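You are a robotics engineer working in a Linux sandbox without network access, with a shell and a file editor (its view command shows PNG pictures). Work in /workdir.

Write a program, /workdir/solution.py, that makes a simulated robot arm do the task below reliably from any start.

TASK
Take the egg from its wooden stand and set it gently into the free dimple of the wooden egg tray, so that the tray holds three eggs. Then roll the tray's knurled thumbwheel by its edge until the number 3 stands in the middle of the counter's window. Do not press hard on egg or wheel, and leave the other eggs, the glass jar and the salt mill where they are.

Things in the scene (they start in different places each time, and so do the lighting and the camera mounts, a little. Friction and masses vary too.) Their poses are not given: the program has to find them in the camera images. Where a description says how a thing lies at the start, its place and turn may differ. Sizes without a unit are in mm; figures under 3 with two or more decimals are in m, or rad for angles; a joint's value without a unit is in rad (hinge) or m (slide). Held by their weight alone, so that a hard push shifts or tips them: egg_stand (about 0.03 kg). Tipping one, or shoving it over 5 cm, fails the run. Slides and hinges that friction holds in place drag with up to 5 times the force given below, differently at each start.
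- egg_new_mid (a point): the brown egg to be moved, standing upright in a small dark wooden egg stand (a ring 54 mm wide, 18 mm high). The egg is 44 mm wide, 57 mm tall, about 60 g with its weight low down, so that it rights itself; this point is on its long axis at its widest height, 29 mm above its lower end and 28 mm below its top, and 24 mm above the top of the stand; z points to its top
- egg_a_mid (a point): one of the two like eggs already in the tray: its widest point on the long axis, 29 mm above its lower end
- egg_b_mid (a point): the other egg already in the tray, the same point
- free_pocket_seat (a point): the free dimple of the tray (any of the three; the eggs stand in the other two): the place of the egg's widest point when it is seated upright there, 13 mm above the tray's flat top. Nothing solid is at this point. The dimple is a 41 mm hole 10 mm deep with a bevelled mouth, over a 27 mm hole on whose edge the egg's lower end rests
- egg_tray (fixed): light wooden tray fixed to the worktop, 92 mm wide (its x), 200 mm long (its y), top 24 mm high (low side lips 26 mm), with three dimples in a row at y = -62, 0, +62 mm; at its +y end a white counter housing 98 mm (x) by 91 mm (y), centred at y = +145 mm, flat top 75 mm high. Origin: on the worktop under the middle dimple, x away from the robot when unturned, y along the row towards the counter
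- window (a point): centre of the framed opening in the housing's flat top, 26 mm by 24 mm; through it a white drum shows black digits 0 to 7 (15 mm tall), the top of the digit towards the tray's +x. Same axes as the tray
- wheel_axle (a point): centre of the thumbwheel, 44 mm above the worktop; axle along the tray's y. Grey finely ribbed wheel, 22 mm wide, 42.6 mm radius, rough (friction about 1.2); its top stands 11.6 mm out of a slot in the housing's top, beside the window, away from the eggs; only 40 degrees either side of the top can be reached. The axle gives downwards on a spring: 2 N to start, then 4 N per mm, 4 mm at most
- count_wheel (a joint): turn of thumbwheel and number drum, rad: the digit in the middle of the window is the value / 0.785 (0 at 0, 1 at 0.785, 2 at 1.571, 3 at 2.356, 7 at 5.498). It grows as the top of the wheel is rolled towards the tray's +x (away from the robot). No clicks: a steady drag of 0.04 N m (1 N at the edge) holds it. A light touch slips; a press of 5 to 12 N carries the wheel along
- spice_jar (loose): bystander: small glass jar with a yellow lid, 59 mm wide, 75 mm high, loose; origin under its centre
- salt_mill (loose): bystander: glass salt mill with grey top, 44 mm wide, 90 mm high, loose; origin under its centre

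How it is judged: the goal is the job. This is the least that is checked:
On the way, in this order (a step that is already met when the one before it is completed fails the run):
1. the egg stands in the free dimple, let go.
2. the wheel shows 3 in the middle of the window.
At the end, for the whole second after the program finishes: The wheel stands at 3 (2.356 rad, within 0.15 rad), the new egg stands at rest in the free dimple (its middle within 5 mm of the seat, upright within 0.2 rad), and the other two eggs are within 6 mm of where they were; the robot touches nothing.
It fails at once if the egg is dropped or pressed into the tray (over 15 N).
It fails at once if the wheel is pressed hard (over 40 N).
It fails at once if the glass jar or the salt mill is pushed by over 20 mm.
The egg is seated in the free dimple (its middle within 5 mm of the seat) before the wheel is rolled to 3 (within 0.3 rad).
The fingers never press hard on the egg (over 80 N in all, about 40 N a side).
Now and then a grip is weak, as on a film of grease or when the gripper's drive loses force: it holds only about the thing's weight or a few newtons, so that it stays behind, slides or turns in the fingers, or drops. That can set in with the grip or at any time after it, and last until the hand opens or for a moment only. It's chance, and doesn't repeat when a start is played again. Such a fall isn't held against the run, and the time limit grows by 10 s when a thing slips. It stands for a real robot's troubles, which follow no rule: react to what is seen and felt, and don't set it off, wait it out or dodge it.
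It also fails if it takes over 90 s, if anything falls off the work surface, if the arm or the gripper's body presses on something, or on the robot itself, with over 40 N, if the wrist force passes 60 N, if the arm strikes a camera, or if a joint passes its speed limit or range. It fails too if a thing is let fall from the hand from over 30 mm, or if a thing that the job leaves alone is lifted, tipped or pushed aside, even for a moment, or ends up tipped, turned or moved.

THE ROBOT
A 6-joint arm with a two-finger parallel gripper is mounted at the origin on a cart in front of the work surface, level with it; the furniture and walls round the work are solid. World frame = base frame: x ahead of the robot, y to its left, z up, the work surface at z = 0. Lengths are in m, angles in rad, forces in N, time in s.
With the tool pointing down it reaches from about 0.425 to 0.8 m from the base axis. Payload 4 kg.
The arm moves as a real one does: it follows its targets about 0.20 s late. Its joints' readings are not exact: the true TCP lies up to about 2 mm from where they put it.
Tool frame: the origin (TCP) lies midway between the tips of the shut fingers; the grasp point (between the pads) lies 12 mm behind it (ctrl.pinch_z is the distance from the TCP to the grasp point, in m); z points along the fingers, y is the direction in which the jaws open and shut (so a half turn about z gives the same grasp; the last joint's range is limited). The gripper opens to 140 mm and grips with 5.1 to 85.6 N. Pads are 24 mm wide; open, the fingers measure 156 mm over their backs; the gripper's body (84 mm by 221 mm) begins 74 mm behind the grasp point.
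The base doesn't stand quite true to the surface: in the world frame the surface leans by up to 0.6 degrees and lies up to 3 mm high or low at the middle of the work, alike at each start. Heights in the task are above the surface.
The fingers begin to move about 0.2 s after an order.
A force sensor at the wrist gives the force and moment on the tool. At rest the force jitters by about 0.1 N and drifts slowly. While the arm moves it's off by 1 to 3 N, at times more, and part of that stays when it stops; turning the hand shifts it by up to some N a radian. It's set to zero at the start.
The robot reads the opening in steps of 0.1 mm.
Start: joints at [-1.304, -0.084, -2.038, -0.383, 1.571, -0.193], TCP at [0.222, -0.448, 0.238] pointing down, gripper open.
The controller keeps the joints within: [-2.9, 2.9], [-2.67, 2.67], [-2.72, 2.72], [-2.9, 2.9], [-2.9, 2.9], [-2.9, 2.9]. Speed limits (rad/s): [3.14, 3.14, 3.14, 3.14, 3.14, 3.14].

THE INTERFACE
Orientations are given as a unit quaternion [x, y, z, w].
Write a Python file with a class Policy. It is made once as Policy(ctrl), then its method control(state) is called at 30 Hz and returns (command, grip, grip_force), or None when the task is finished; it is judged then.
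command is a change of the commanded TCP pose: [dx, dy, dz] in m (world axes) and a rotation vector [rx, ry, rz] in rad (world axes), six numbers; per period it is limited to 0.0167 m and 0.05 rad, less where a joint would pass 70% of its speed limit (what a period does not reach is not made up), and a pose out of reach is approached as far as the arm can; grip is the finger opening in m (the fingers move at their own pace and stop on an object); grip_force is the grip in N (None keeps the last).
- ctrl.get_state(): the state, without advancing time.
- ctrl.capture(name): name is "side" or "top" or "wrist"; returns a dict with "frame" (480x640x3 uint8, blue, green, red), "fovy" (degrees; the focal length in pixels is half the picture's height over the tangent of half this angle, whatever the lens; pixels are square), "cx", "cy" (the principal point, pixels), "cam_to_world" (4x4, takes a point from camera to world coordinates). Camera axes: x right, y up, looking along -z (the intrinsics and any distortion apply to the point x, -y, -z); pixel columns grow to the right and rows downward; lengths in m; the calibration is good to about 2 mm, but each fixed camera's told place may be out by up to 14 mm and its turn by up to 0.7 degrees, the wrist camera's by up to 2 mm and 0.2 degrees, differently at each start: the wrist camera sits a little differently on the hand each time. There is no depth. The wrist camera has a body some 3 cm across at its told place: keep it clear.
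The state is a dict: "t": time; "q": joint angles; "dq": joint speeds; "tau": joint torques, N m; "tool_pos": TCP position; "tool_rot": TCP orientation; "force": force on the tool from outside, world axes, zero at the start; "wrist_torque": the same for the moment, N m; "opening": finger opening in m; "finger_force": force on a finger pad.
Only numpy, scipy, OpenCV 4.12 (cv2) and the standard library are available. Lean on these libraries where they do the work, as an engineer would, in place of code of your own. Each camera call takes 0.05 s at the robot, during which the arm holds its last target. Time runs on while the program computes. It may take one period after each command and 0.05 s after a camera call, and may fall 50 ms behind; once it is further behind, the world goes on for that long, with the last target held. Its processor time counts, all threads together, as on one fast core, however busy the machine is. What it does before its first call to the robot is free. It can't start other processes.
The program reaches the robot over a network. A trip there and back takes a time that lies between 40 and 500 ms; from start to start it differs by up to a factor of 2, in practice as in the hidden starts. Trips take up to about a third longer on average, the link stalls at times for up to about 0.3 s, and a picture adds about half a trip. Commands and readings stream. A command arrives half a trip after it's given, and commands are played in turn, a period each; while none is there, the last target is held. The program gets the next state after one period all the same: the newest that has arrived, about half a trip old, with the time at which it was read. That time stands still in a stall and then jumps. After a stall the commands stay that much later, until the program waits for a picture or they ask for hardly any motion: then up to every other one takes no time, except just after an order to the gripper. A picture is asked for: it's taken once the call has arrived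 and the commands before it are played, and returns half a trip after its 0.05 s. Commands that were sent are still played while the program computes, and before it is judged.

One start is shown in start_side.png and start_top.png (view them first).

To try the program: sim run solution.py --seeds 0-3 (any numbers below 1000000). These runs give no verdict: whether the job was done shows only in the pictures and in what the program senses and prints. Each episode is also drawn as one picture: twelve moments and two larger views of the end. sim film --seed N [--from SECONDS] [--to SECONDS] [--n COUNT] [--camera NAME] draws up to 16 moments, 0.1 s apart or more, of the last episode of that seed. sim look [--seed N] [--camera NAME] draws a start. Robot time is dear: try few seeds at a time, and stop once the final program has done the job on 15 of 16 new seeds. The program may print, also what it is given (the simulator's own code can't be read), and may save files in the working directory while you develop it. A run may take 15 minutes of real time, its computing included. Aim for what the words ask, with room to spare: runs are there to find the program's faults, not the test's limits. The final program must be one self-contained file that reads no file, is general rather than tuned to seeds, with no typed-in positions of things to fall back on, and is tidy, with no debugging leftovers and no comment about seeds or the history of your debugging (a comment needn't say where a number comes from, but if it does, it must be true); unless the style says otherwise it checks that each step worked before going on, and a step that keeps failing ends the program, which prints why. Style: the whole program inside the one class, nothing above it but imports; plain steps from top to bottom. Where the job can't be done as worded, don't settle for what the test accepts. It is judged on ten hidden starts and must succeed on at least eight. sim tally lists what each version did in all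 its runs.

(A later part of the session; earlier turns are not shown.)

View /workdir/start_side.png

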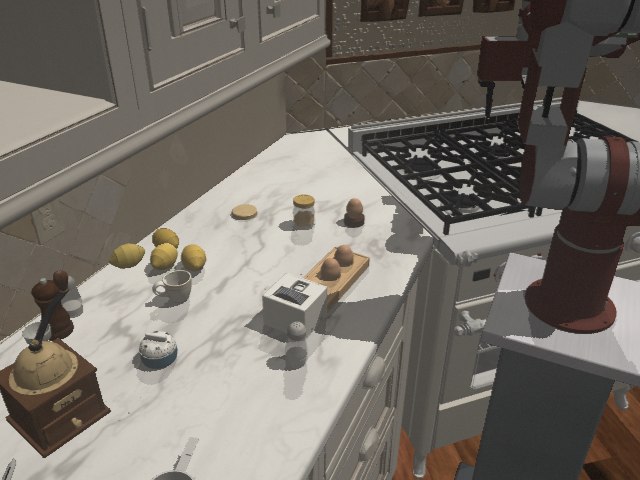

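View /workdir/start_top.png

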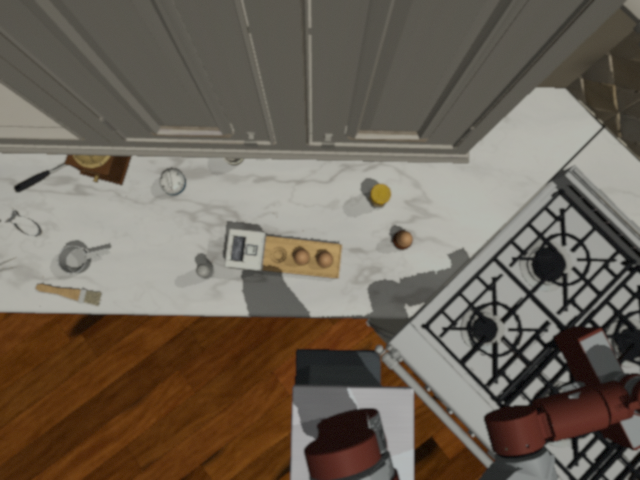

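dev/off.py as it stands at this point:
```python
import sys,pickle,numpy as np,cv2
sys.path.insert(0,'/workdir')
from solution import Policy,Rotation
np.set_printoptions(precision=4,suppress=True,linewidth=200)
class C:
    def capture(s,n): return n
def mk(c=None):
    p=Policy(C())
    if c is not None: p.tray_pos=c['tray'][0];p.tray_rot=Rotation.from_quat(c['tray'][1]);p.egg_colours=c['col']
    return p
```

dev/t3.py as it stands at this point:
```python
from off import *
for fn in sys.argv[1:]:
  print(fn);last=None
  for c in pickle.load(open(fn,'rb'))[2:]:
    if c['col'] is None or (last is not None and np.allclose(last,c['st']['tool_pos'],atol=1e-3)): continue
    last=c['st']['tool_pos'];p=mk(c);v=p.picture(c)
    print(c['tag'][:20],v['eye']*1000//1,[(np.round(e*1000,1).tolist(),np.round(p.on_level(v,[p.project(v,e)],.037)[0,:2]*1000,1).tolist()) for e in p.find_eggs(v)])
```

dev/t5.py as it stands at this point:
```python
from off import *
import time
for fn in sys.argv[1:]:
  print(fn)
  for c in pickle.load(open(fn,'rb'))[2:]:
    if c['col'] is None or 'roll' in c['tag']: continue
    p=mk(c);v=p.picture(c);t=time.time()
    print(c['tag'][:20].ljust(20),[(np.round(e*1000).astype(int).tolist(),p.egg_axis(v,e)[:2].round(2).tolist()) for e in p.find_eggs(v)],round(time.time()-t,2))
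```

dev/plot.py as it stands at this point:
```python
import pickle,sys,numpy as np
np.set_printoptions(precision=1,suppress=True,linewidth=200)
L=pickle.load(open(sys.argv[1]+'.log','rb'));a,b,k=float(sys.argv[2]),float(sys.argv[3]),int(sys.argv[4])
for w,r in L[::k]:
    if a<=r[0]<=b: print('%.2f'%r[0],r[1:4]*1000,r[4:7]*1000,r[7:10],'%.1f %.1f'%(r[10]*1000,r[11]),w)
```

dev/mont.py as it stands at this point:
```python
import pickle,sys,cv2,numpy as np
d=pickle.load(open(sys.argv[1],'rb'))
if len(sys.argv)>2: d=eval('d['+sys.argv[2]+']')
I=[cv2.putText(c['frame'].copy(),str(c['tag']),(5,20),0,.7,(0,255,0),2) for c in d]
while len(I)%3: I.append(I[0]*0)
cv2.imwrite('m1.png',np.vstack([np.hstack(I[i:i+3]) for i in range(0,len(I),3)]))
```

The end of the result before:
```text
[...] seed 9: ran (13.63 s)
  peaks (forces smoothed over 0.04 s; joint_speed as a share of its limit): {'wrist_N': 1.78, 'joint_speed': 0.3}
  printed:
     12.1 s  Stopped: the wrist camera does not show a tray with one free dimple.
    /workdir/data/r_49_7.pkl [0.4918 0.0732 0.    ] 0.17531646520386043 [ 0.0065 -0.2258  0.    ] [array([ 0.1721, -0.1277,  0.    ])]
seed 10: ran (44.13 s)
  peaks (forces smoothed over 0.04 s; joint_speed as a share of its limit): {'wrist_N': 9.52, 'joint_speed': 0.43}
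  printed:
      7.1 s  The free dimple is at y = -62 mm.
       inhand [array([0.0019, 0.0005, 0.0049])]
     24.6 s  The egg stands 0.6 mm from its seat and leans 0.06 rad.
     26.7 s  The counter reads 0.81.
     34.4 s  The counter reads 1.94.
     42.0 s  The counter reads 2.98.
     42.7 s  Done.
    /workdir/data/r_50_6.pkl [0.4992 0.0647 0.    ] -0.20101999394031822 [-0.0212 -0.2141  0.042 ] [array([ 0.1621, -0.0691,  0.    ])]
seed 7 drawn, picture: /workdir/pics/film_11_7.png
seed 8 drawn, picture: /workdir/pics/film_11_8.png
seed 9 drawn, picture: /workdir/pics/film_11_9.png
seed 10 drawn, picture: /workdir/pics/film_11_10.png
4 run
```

```bash
cd /workdir; cat > dev/t7.py <<'E'
from off import *
import glob
T=[]
for fn in sorted(glob.glob('data/r_*.pkl')):
    c=pickle.load(open(fn,'rb'))[2];p=mk(c);v=p.picture(c)
    x, y = np.mgrid[-0.014:0.014:20j, -0.014:0.014:20j];patch = np.dstack([x, y, np.zeros_like(x)])
    print(fn,[np.median(cv2.remap(v["hsv"], p.project(v, seat + patch), None,0), axis=(0, 1)).round(2) for seat in p.SEATS],np.median(c['frame'][:250,50:150],axis=(0,1)))
    T.append(np.hstack([c['frame'][:,180:420],cv2.applyColorMap(((v['hsv'][:,180:420,0]-20)*10).clip(0,255).astype('u1'),2)]))
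while len(T)%4:T.append(T[0]*0)
cv2.imwrite('m2.png',np.vstack([np.hstack(T[i:i+4]) for i in range(0,len(T),4)]))
E
python3 dev/t7.py; python3 dev/t3.py data/r_46_16.pkl; python3 dev/t5.py data/r_46_16.pkl; python3 dev/plot.py data/r_46_16.pkl 13 16 5;  python3 dev/plot.py data/r_46_16.pkl 20.5 23.5 3; python3 dev/plot.py data/r_46_16.pkl 33 36 3; python3 dev/mont.py data/r_46_16.pkl 4:22:2
```

View /workdir/m1.png

View /workdir/m2.png

```text
data/r_46_16.pkl [array([ 36.98,   0.42, 179.23], dtype=float32), array([ 27.39,   0.48, 127.85], dtype=float32), array([ 27.19,   0.49, 119.14], dtype=float32)] [194. 191. 190.]
data/r_48_15.pkl [array([ 35.56,   0.42, 186.24], dtype=float32), array([ 28.26,   0.44, 130.46], dtype=float32), array([27.57,  0.46, 87.1 ], dtype=float32)] [189. 190. 192.]
data/r_49_13.pkl [array([ 29.67,   0.43, 169.26], dtype=float32), array([ 37.24,   0.4 , 178.39], dtype=float32), array([ 28.27,   0.47, 100.34], dtype=float32)] [188. 187. 186.]
data/r_49_15.pkl [array([34.28,  0.47, 88.37], dtype=float32), array([ 28.42,   0.45, 122.48], dtype=float32), array([28.13,  0.46, 96.65], dtype=float32)] [168. 171. 172.]
data/r_49_7.pkl [array([ 29.7 ,   0.42, 160.39], dtype=float32), array([ 31.95,   0.46, 119.24], dtype=float32), array([ 28.86,   0.44, 128.9 ], dtype=float32)] [176. 177. 177.]
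data/r_50_10.pkl [array([ 29.78,   0.4 , 175.79], dtype=float32), array([ 28.15,   0.45, 104.33], dtype=float32), array([ 36.25,   0.4 , 168.07], dtype=float32)] [182. 182. 181.]
data/r_50_6.pkl [array([ 35.64,   0.45, 175.59], dtype=float32), array([ 29.59,   0.44, 155.74], dtype=float32), array([28.41,  0.47, 95.89], dtype=float32)] [171. 178. 180.]
data/r_57_-3.pkl [array([ 46.33,   0.33, 160.38], dtype=float32), array([ 28.96,   0.44, 113.2 ], dtype=float32), array([ 29.09,   0.44, 116.11], dtype=float32)] [157. 159. 160.]
data/r_46_16.pkl
9.9 locate_egg/move/ [  43. -279.  290.] [([41.0, -278.6, 36.5], [41.0, -278.6])]
17.8 carry/settle/wa [  -5. -140.  248.] [([1.2, -61.6, 74.4], [2.5, -45.0])]
24.6 locate_egg/move [ -1. -65. 290.] [([0.0, -59.4, 37.6], [0.0, -59.4]), ([0.3, 2.2, 35.7], [0.3, 1.9]), ([0.3, 64.1, 38.1], [0.3, 64.6])]
30.4 carry/settle/wa [  -3. -137.  250.] [([1.3, -60.3, 71.8], [2.1, -45.4])]
37.0 locate_egg/move [ -1. -67. 290.] [([0.2, -59.6, 38.3], [0.3, -59.6]), ([0.3, 2.3, 35.6], [0.3, 1.9]), ([0.3, 64.1, 38.1], [0.3, 64.7])]
42.7 carry/settle/wa [  -5. -137.  250.] [([1.3, -61.1, 71.7], [2.5, -46.5])]
49.4 locate_egg/move [ -1. -66. 290.] [([0.2, -59.6, 38.2], [0.2, -59.5]), ([0.3, 2.3, 35.6], [0.3, 1.9]), ([0.3, 64.0, 38.1], [0.3, 64.6])]
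55.1 carry/settle/wa [  -5. -137.  250.] [([1.3, -61.1, 72.1], [2.5, -46.3])]
63.5 locate_egg/move [ -1. -66. 290.] [([0.6, -60.5, 37.6], [0.6, -60.5]), ([0.3, 2.2, 35.9], [0.3, 1.9]), ([0.3, 64.1, 38.1], [0.3, 64.7])]
65.7 move/settle/wai [ -5.  86. 290.] [([1.5, 63.3, 34.1], [1.4, 63.5])]
72.1 roll_wheel/wait [ 13.  87. 266.] [([1.2, 63.0, 34.6], [1.4, 63.3])]
73.2 move/settle/wai [ 13.  86. 277.] [([1.3, 63.1, 35.0], [1.4, 63.3])]
79.6 roll_wheel/wait [ 10.  87. 267.] [([1.3, 63.1, 34.5], [1.4, 63.3])]
80.7 move/settle/wai [ 10.  86. 277.] [([1.3, 63.1, 34.4], [1.4, 63.3])]
data/r_46_16.pkl
9.9 locate_egg/move/ [([41, -279, 36], [-0.02, -0.01])] 0.06
10.1 locate_egg/watc [([41, -279, 36], [-0.01, -0.01])] 0.05
10.3 locate_egg/watc [([41, -279, 37], [-0.01, -0.01])] 0.05
17.8 carry/settle/wa [([1, -62, 74], [-0.01, 0.0])] 0.05
24.6 locate_egg/move [([0, -59, 38], [-0.04, 0.14]), ([0, 2, 36], [-0.01, -0.02]), ([0, 64, 38], [-0.0, -0.0])] 0.1
24.8 locate_egg/watc [([0, -59, 38], [-0.04, 0.14]), ([0, 2, 36], [-0.01, -0.01]), ([0, 64, 38], [-0.0, -0.0])] 0.09
25.0 locate_egg/watc [([0, -59, 38], [-0.04, 0.14]), ([0, 2, 36], [-0.01, -0.02]), ([0, 64, 38], [-0.0, -0.0])] 0.1
30.4 carry/settle/wa [([1, -60, 72], [0.01, 0.04])] 0.05
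37.0 locate_egg/move [([0, -60, 38], [-0.0, 0.13]), ([0, 2, 36], [-0.01, -0.01]), ([0, 64, 38], [-0.01, -0.01])] 0.1
37.2 locate_egg/watc [([0, -60, 38], [-0.01, 0.12]), ([0, 2, 36], [-0.01, -0.02]), ([0, 64, 38], [-0.01, -0.01])] 0.09
37.4 locate_egg/watc [([0, -60, 38], [-0.01, 0.12]), ([0, 2, 36], [-0.01, -0.02]), ([0, 64, 38], [-0.0, -0.01])] 0.1
42.7 carry/settle/wa [([1, -61, 72], [0.01, 0.04])] 0.05
49.4 locate_egg/move [([0, -60, 38], [-0.01, 0.12]), ([0, 2, 36], [-0.01, -0.02]), ([0, 64, 38], [-0.01, -0.0])] 0.1
49.6 locate_egg/watc [([0, -60, 38], [-0.01, 0.12]), ([0, 2, 36], [-0.01, -0.02]), ([0, 64, 38], [-0.01, -0.0])] 0.09
49.8 locate_egg/watc [([0, -60, 38], [-0.01, 0.12]), ([0, 2, 36], [-0.01, -0.01]), ([0, 64, 38], [-0.0, -0.0])] 0.1
55.1 carry/settle/wa [([1, -61, 72], [0.04, 0.01])] 0.05
63.5 locate_egg/move [([1, -61, 38], [0.06, 0.02]), ([0, 2, 36], [-0.01, -0.01]), ([0, 64, 38], [-0.0, -0.0])] 0.1
63.7 locate_egg/watc [([1, -60, 38], [0.06, 0.02]), ([0, 2, 36], [-0.01, -0.01]), ([0, 64, 38], [-0.0, -0.0])] 0.09
63.9 locate_egg/watc [([1, -61, 38], [0.06, 0.02]), ([0, 2, 36], [-0.01, -0.02]), ([0, 64, 38], [-0.0, -0.0])] 0.11
65.7 move/settle/wai [([2, 63, 34], [-0.01, -0.01])] 0.04
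73.2 move/settle/wai [([1, 63, 35], [-0.01, -0.01])] 0.05
80.7 move/settle/wai [([1, 63, 34], [-0.02, -0.01])] 0.04
13.13 [  41.  -278.6   35. ] [  41.3 -278.7   35.8] [-0.9  2.  -0.2] 58.0 0.0 pick_up/move/settle/wait
13.30 [  41.  -278.6   35. ] [  41.3 -278.7   35.5] [-0.7  2.4  0.1] 58.0 0.0 pick_up/move/settle/wait
13.47 [  41.  -278.6   35. ] [  41.1 -278.6   35.2] [-1.1  2.  -0.1] 58.0 0.0 pick_up/wait
13.63 [  41.  -278.6   35. ] [  41.1 -278.6   35.1] [-0.9  2.  -0. ] 56.4 0.0 pick_up/wait
13.80 [  41.  -278.6   35. ] [  41.1 -278.6   35.1] [-1.   2.1  0.3] 43.4 8.0 pick_up/wait
13.97 [  41.  -278.6   35. ] [  41.1 -278.6   35.1] [-1.2  2.   0.3] 43.4 8.0 pick_up/wait
14.13 [  41.  -278.6   37.6] [  41.1 -278.6   35.1] [-1.2  2.1  0.4] 43.4 8.0 pick_up/move/glide
14.29 [  41.  -278.6   46.9] [  41.  -278.6   35.1] [-0.6  2.  -0.1] 43.4 8.0 pick_up/move/glide
14.47 [  41.  -278.6   58.4] [  40.4 -278.2   39.2] [-0.5  2.6 -0.9] 43.4 8.0 pick_up/move/glide
14.63 [  41.  -278.6   66.5] [  40.6 -278.3   49.3] [-1.1  2.  -1.1] 43.4 8.0 pick_up/move/glide
14.75 [  41.  -278.6   68. ] [  40.9 -278.4   57.1] [-0.8  2.4 -1.2] 43.4 8.0 pick_up/move/settle/wait
14.97 [  41.  -278.6   68. ] [  41.2 -278.7   66.4] [-0.9  2.2  0.1] 43.4 8.0 pick_up/move/settle/wait
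15.13 [  41.  -278.6   68. ] [  40.8 -278.4   67.3] [-1.   2.1 -0.6] 43.4 8.0 pick_up/move/settle/wait
15.30 [  40.9 -277.9   68. ] [  40.9 -278.5   67.6] [-1.   2.1 -0.5] 43.4 8.0 carry/glide
15.47 [  39.6 -270.9   68. ] [  40.9 -278.5   67.8] [-1.1  2.1 -0.4] 43.4 8.0 carry/glide
15.63 [  36.9 -256.5   68. ] [  40.7 -276.5   68.2] [-0.4  1.9  0.3] 43.4 8.0 carry/glide
15.80 [  32.9 -235.8   68. ] [  38.9 -267.3   68.1] [-0.6  0.3 -0.4] 43.4 8.0 carry/glide
15.96 [  28.1 -210.4   68. ] [  36.2 -252.3   68.1] [-1.1  0.4 -1.2] 43.4 8.0 carry/glide
20.50 [ -1.3 -62.5  36.2] [ -1.3 -62.4  37.1] [-0.9  1.2 -0.3] 43.4 8.0 set_down
20.60 [ -1.3 -62.5  35.9] [ -1.3 -62.4  36.8] [-0.6  0.9 -0.3] 43.4 8.0 set_down
20.70 [ -1.3 -62.5  35.6] [ -1.3 -62.4  36.5] [-0.7  1.  -0.4] 43.4 8.0 set_down
20.80 [ -1.3 -62.5  35.3] [ -1.3 -62.4  36.2] [-0.8  1.1 -0.5] 43.4 8.0 set_down
20.90 [ -1.3 -62.5  35. ] [ -1.3 -62.4  35.9] [-0.6  1.1 -0.4] 43.4 8.0 set_down
21.00 [ -1.3 -62.5  34.7] [ -1.3 -62.4  35.6] [-0.9  1.  -0.3] 43.4 8.0 set_down
21.09 [ -1.3 -62.5  34.4] [ -1.3 -62.4  35.3] [-0.8  1.1 -0.4] 43.4 8.0 set_down
21.20 [ -1.3 -62.5  34.1] [ -1.3 -62.4  35. ] [-0.6  1.  -0.3] 43.4 8.0 set_down
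21.29 [ -1.3 -62.5  33.8] [ -1.3 -62.4  34.7] [-0.7  0.9 -0.2] 43.4 8.0 set_down
21.40 [ -1.3 -62.5  33.5] [ -1.3 -62.4  34.4] [-0.7  1.  -0.3] 43.4 8.0 set_down
21.50 [ -1.3 -62.5  33.2] [ -1.3 -62.4  34.1] [-0.9  0.8 -0.5] 43.4 8.0 set_down
21.60 [ -1.3 -62.5  32.9] [ -1.3 -62.4  33.7] [-1.   1.  -0.6] 43.4 8.0 set_down
21.69 [ -1.3 -62.5  32.6] [ -1.3 -62.4  33.5] [-0.7  1.4 -0.5] 43.4 8.0 set_down
21.80 [ -1.3 -62.5  32.3] [ -1.4 -62.4  33.1] [-0.8  0.9 -0.4] 43.4 8.0 set_down
21.90 [ -1.3 -62.5  32. ] [ -1.3 -62.4  32.8] [-0.9  1.3 -0.1] 43.4 8.0 set_down
22.00 [ -1.3 -62.5  31.7] [ -1.3 -62.3  32.6] [-0.7  1.4  0.3] 43.4 8.0 set_down
22.10 [ -1.3 -62.5  31.4] [ -1.2 -62.3  32.4] [-1.2  1.6  0.9] 43.4 8.0 set_down
22.20 [ -1.3 -62.5  32.3] [ -1.1 -62.2  32.2] [-1.   1.7  1.8] 43.4 8.0 let_go/set_jaws/wait
22.29 [ -1.3 -62.5  32.3] [ -1.  -62.1  32. ] [-1.2  2.3  2.6] 43.4 8.0 let_go/set_jaws/wait
22.40 [ -1.3 -62.5  32.3] [ -1.  -62.1  31.9] [-0.8  2.4  2.4] 43.4 8.0 let_go/set_jaws/wait
22.49 [ -1.3 -62.5  32.3] [ -1.2 -62.3  31.9] [0.2 1.9 0.2] 44.3 0.0 let_go/set_jaws/wait
22.60 [ -1.3 -62.5  32.3] [ -1.8 -62.5  31.5] [-0.3  1.9  0.1] 55.9 0.0 let_go/set_jaws/wait
22.69 [ -1.3 -62.5  35.2] [ -1.6 -62.8  31.8] [-0.7  0.7  0.1] 57.7 0.0 let_go/glide
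22.80 [ -1.3 -62.5  43.6] [ -1.5 -62.6  32. ] [-0.6  0.6  0.2] 58.0 0.0 let_go/glide
22.90 [ -1.3 -62.5  56.2] [ -1.8 -62.4  32.7] [-0.7  1.2 -0.6] 58.0 0.0 let_go/glide
22.99 [ -1.3 -62.5  71.1] [ -1.9 -62.4  36.4] [-0.3  1.4 -1.8] 58.0 0.0 let_go/glide
23.10 [ -1.3 -62.5  86. ] [ -2.  -62.4  45.5] [-1.5  0.5 -0.1] 58.0 0.0 let_go/glide
23.20 [ -1.3 -62.5  98.6] [ -2.2 -62.3  57.2] [-0.8  1.6 -0.5] 58.0 0.0 let_go/glide
23.30 [ -1.3 -62.5 107. ] [ -1.8 -62.4  71.4] [-0.8  0.8  0.1] 58.0 0.0 let_go/glide
23.40 [ -1.3 -62.5 110. ] [ -1.5 -62.4  85.5] [-0.4  0.5  1.1] 58.0 0.0 let_go/glide
23.50 [ -0.7 -54.3 110. ] [ -1.3 -62.4  97.3] [0.7 1.1 1.1] 58.0 0.0 locate_egg/move/glide
33.08 [ -1.3 -63.6  38.8] [ -1.3 -63.5  39.6] [-0.7  1.2 -0.6] 43.4 8.0 set_down
33.17 [ -1.3 -63.6  38.5] [ -1.3 -63.5  39.4] [-0.7  1.  -0.5] 43.4 8.0 set_down
33.27 [ -1.3 -63.6  38.2] [ -1.3 -63.5  39.1] [-0.8  0.9 -0.7] 43.4 8.0 set_down
33.38 [ -1.3 -63.6  37.9] [ -1.3 -63.5  38.8] [-0.7  1.1 -0.5] 43.4 8.0 set_down
33.48 [ -1.3 -63.6  37.6] [ -1.3 -63.5  38.5] [-0.9  1.  -0.6] 43.4 8.0 set_down
33.58 [ -1.3 -63.6  37.3] [ -1.3 -63.5  38.2] [-0.8  1.1 -0.3] 43.4 8.0 set_down
33.67 [ -1.3 -63.6  37. ] [ -1.3 -63.5  37.9] [-0.8  1.  -0.4] 43.4 8.0 set_down
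33.77 [ -1.3 -63.6  36.7] [ -1.3 -63.6  37.6] [-0.8  0.8 -0.5] 43.4 8.0 set_down
33.87 [ -1.3 -63.6  36.4] [ -1.3 -63.5  37.3] [-0.6  0.8 -0.5] 43.4 8.0 set_down
33.98 [ -1.3 -63.6  36.1] [ -1.3 -63.5  37. ] [-0.6  0.7 -0.1] 43.4 8.0 set_down
34.08 [ -1.3 -63.6  35.8] [ -1.3 -63.5  36.7] [-0.8  0.9 -0.4] 43.4 8.0 set_down
34.17 [ -1.3 -63.6  35.5] [ -1.3 -63.5  36.4] [-0.8  0.9 -0.5] 43.4 8.0 set_down
34.27 [ -1.3 -63.6  35.2] [ -1.3 -63.5  36.1] [-0.7  0.9 -0.6] 43.4 8.0 set_down
34.38 [ -1.3 -63.6  34.9] [ -1.3 -63.5  35.8] [-0.7  0.9 -0.4] 43.4 8.0 set_down
34.47 [ -1.3 -63.6  34.6] [ -1.2 -63.4  35.6] [-0.7  1.1  0.3] 43.4 8.0 set_down
34.57 [ -1.3 -63.6  34.3] [ -1.1 -63.4  35.3] [-0.9  1.5  0.7] 43.4 8.0 set_down
34.67 [ -1.3 -63.6  35.3] [ -1.  -63.3  35.1] [-0.9  2.2  1.5] 43.4 8.0 let_go/set_jaws/wait
34.77 [ -1.3 -63.6  35.3] [ -1.  -63.2  34.9] [-0.6  2.4  2. ] 43.4 8.0 let_go/set_jaws/wait
34.88 [ -1.3 -63.6  35.3] [ -1.  -63.2  34.9] [-0.7  2.3  1.8] 43.4 8.0 let_go/set_jaws/wait
34.98 [ -1.3 -63.6  35.3] [ -1.6 -63.8  34.6] [-1.   0.8 -0.3] 49.6 0.0 let_go/set_jaws/wait
35.08 [ -1.3 -63.6  35.6] [ -1.4 -63.8  34.8] [-0.5  1.   0. ] 57.0 0.0 let_go/glide
35.17 [ -1.3 -63.6  40.7] [ -1.4 -63.8  35. ] [-0.8  1.1 -0.2] 57.8 0.0 let_go/glide
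35.27 [ -1.3 -63.6  51.1] [ -1.4 -63.9  35.1] [-0.6  1.   0.1] 58.0 0.0 let_go/glide
35.38 [ -1.3 -63.6  65. ] [ -1.9 -63.7  36.7] [-1.4  1.1 -0.2] 58.0 0.0 let_go/glide
35.48 [ -1.3 -63.6  80.2] [ -2.1 -63.6  42.5] [-0.9  1.1 -1. ] 58.0 0.0 let_go/glide
35.58 [ -1.3 -63.6  94.2] [ -2.4 -63.5  52.4] [ 0.3  0.1 -1.1] 58.0 0.0 let_go/glide
35.67 [ -1.3 -63.6 104.6] [ -2.2 -63.6  64.4] [-1.1  1.2 -0.2] 58.0 0.0 let_go/glide
35.77 [ -1.3 -63.6 109.7] [ -1.7 -63.7  80. ] [0.  0.7 0.9] 58.0 0.0 let_go/glide
35.88 [ -1.  -59.9 110. ] [ -1.4 -63.7  93. ] [-0.7 -0.9 -0. ] 58.0 0.0 locate_egg/move/glide
35.98 [  0.2 -42.4 110. ] [ -1.3 -63.7 102.8] [ 0.5  0.8 -0. ] 58.0 0.0 locate_egg/move/glide
```

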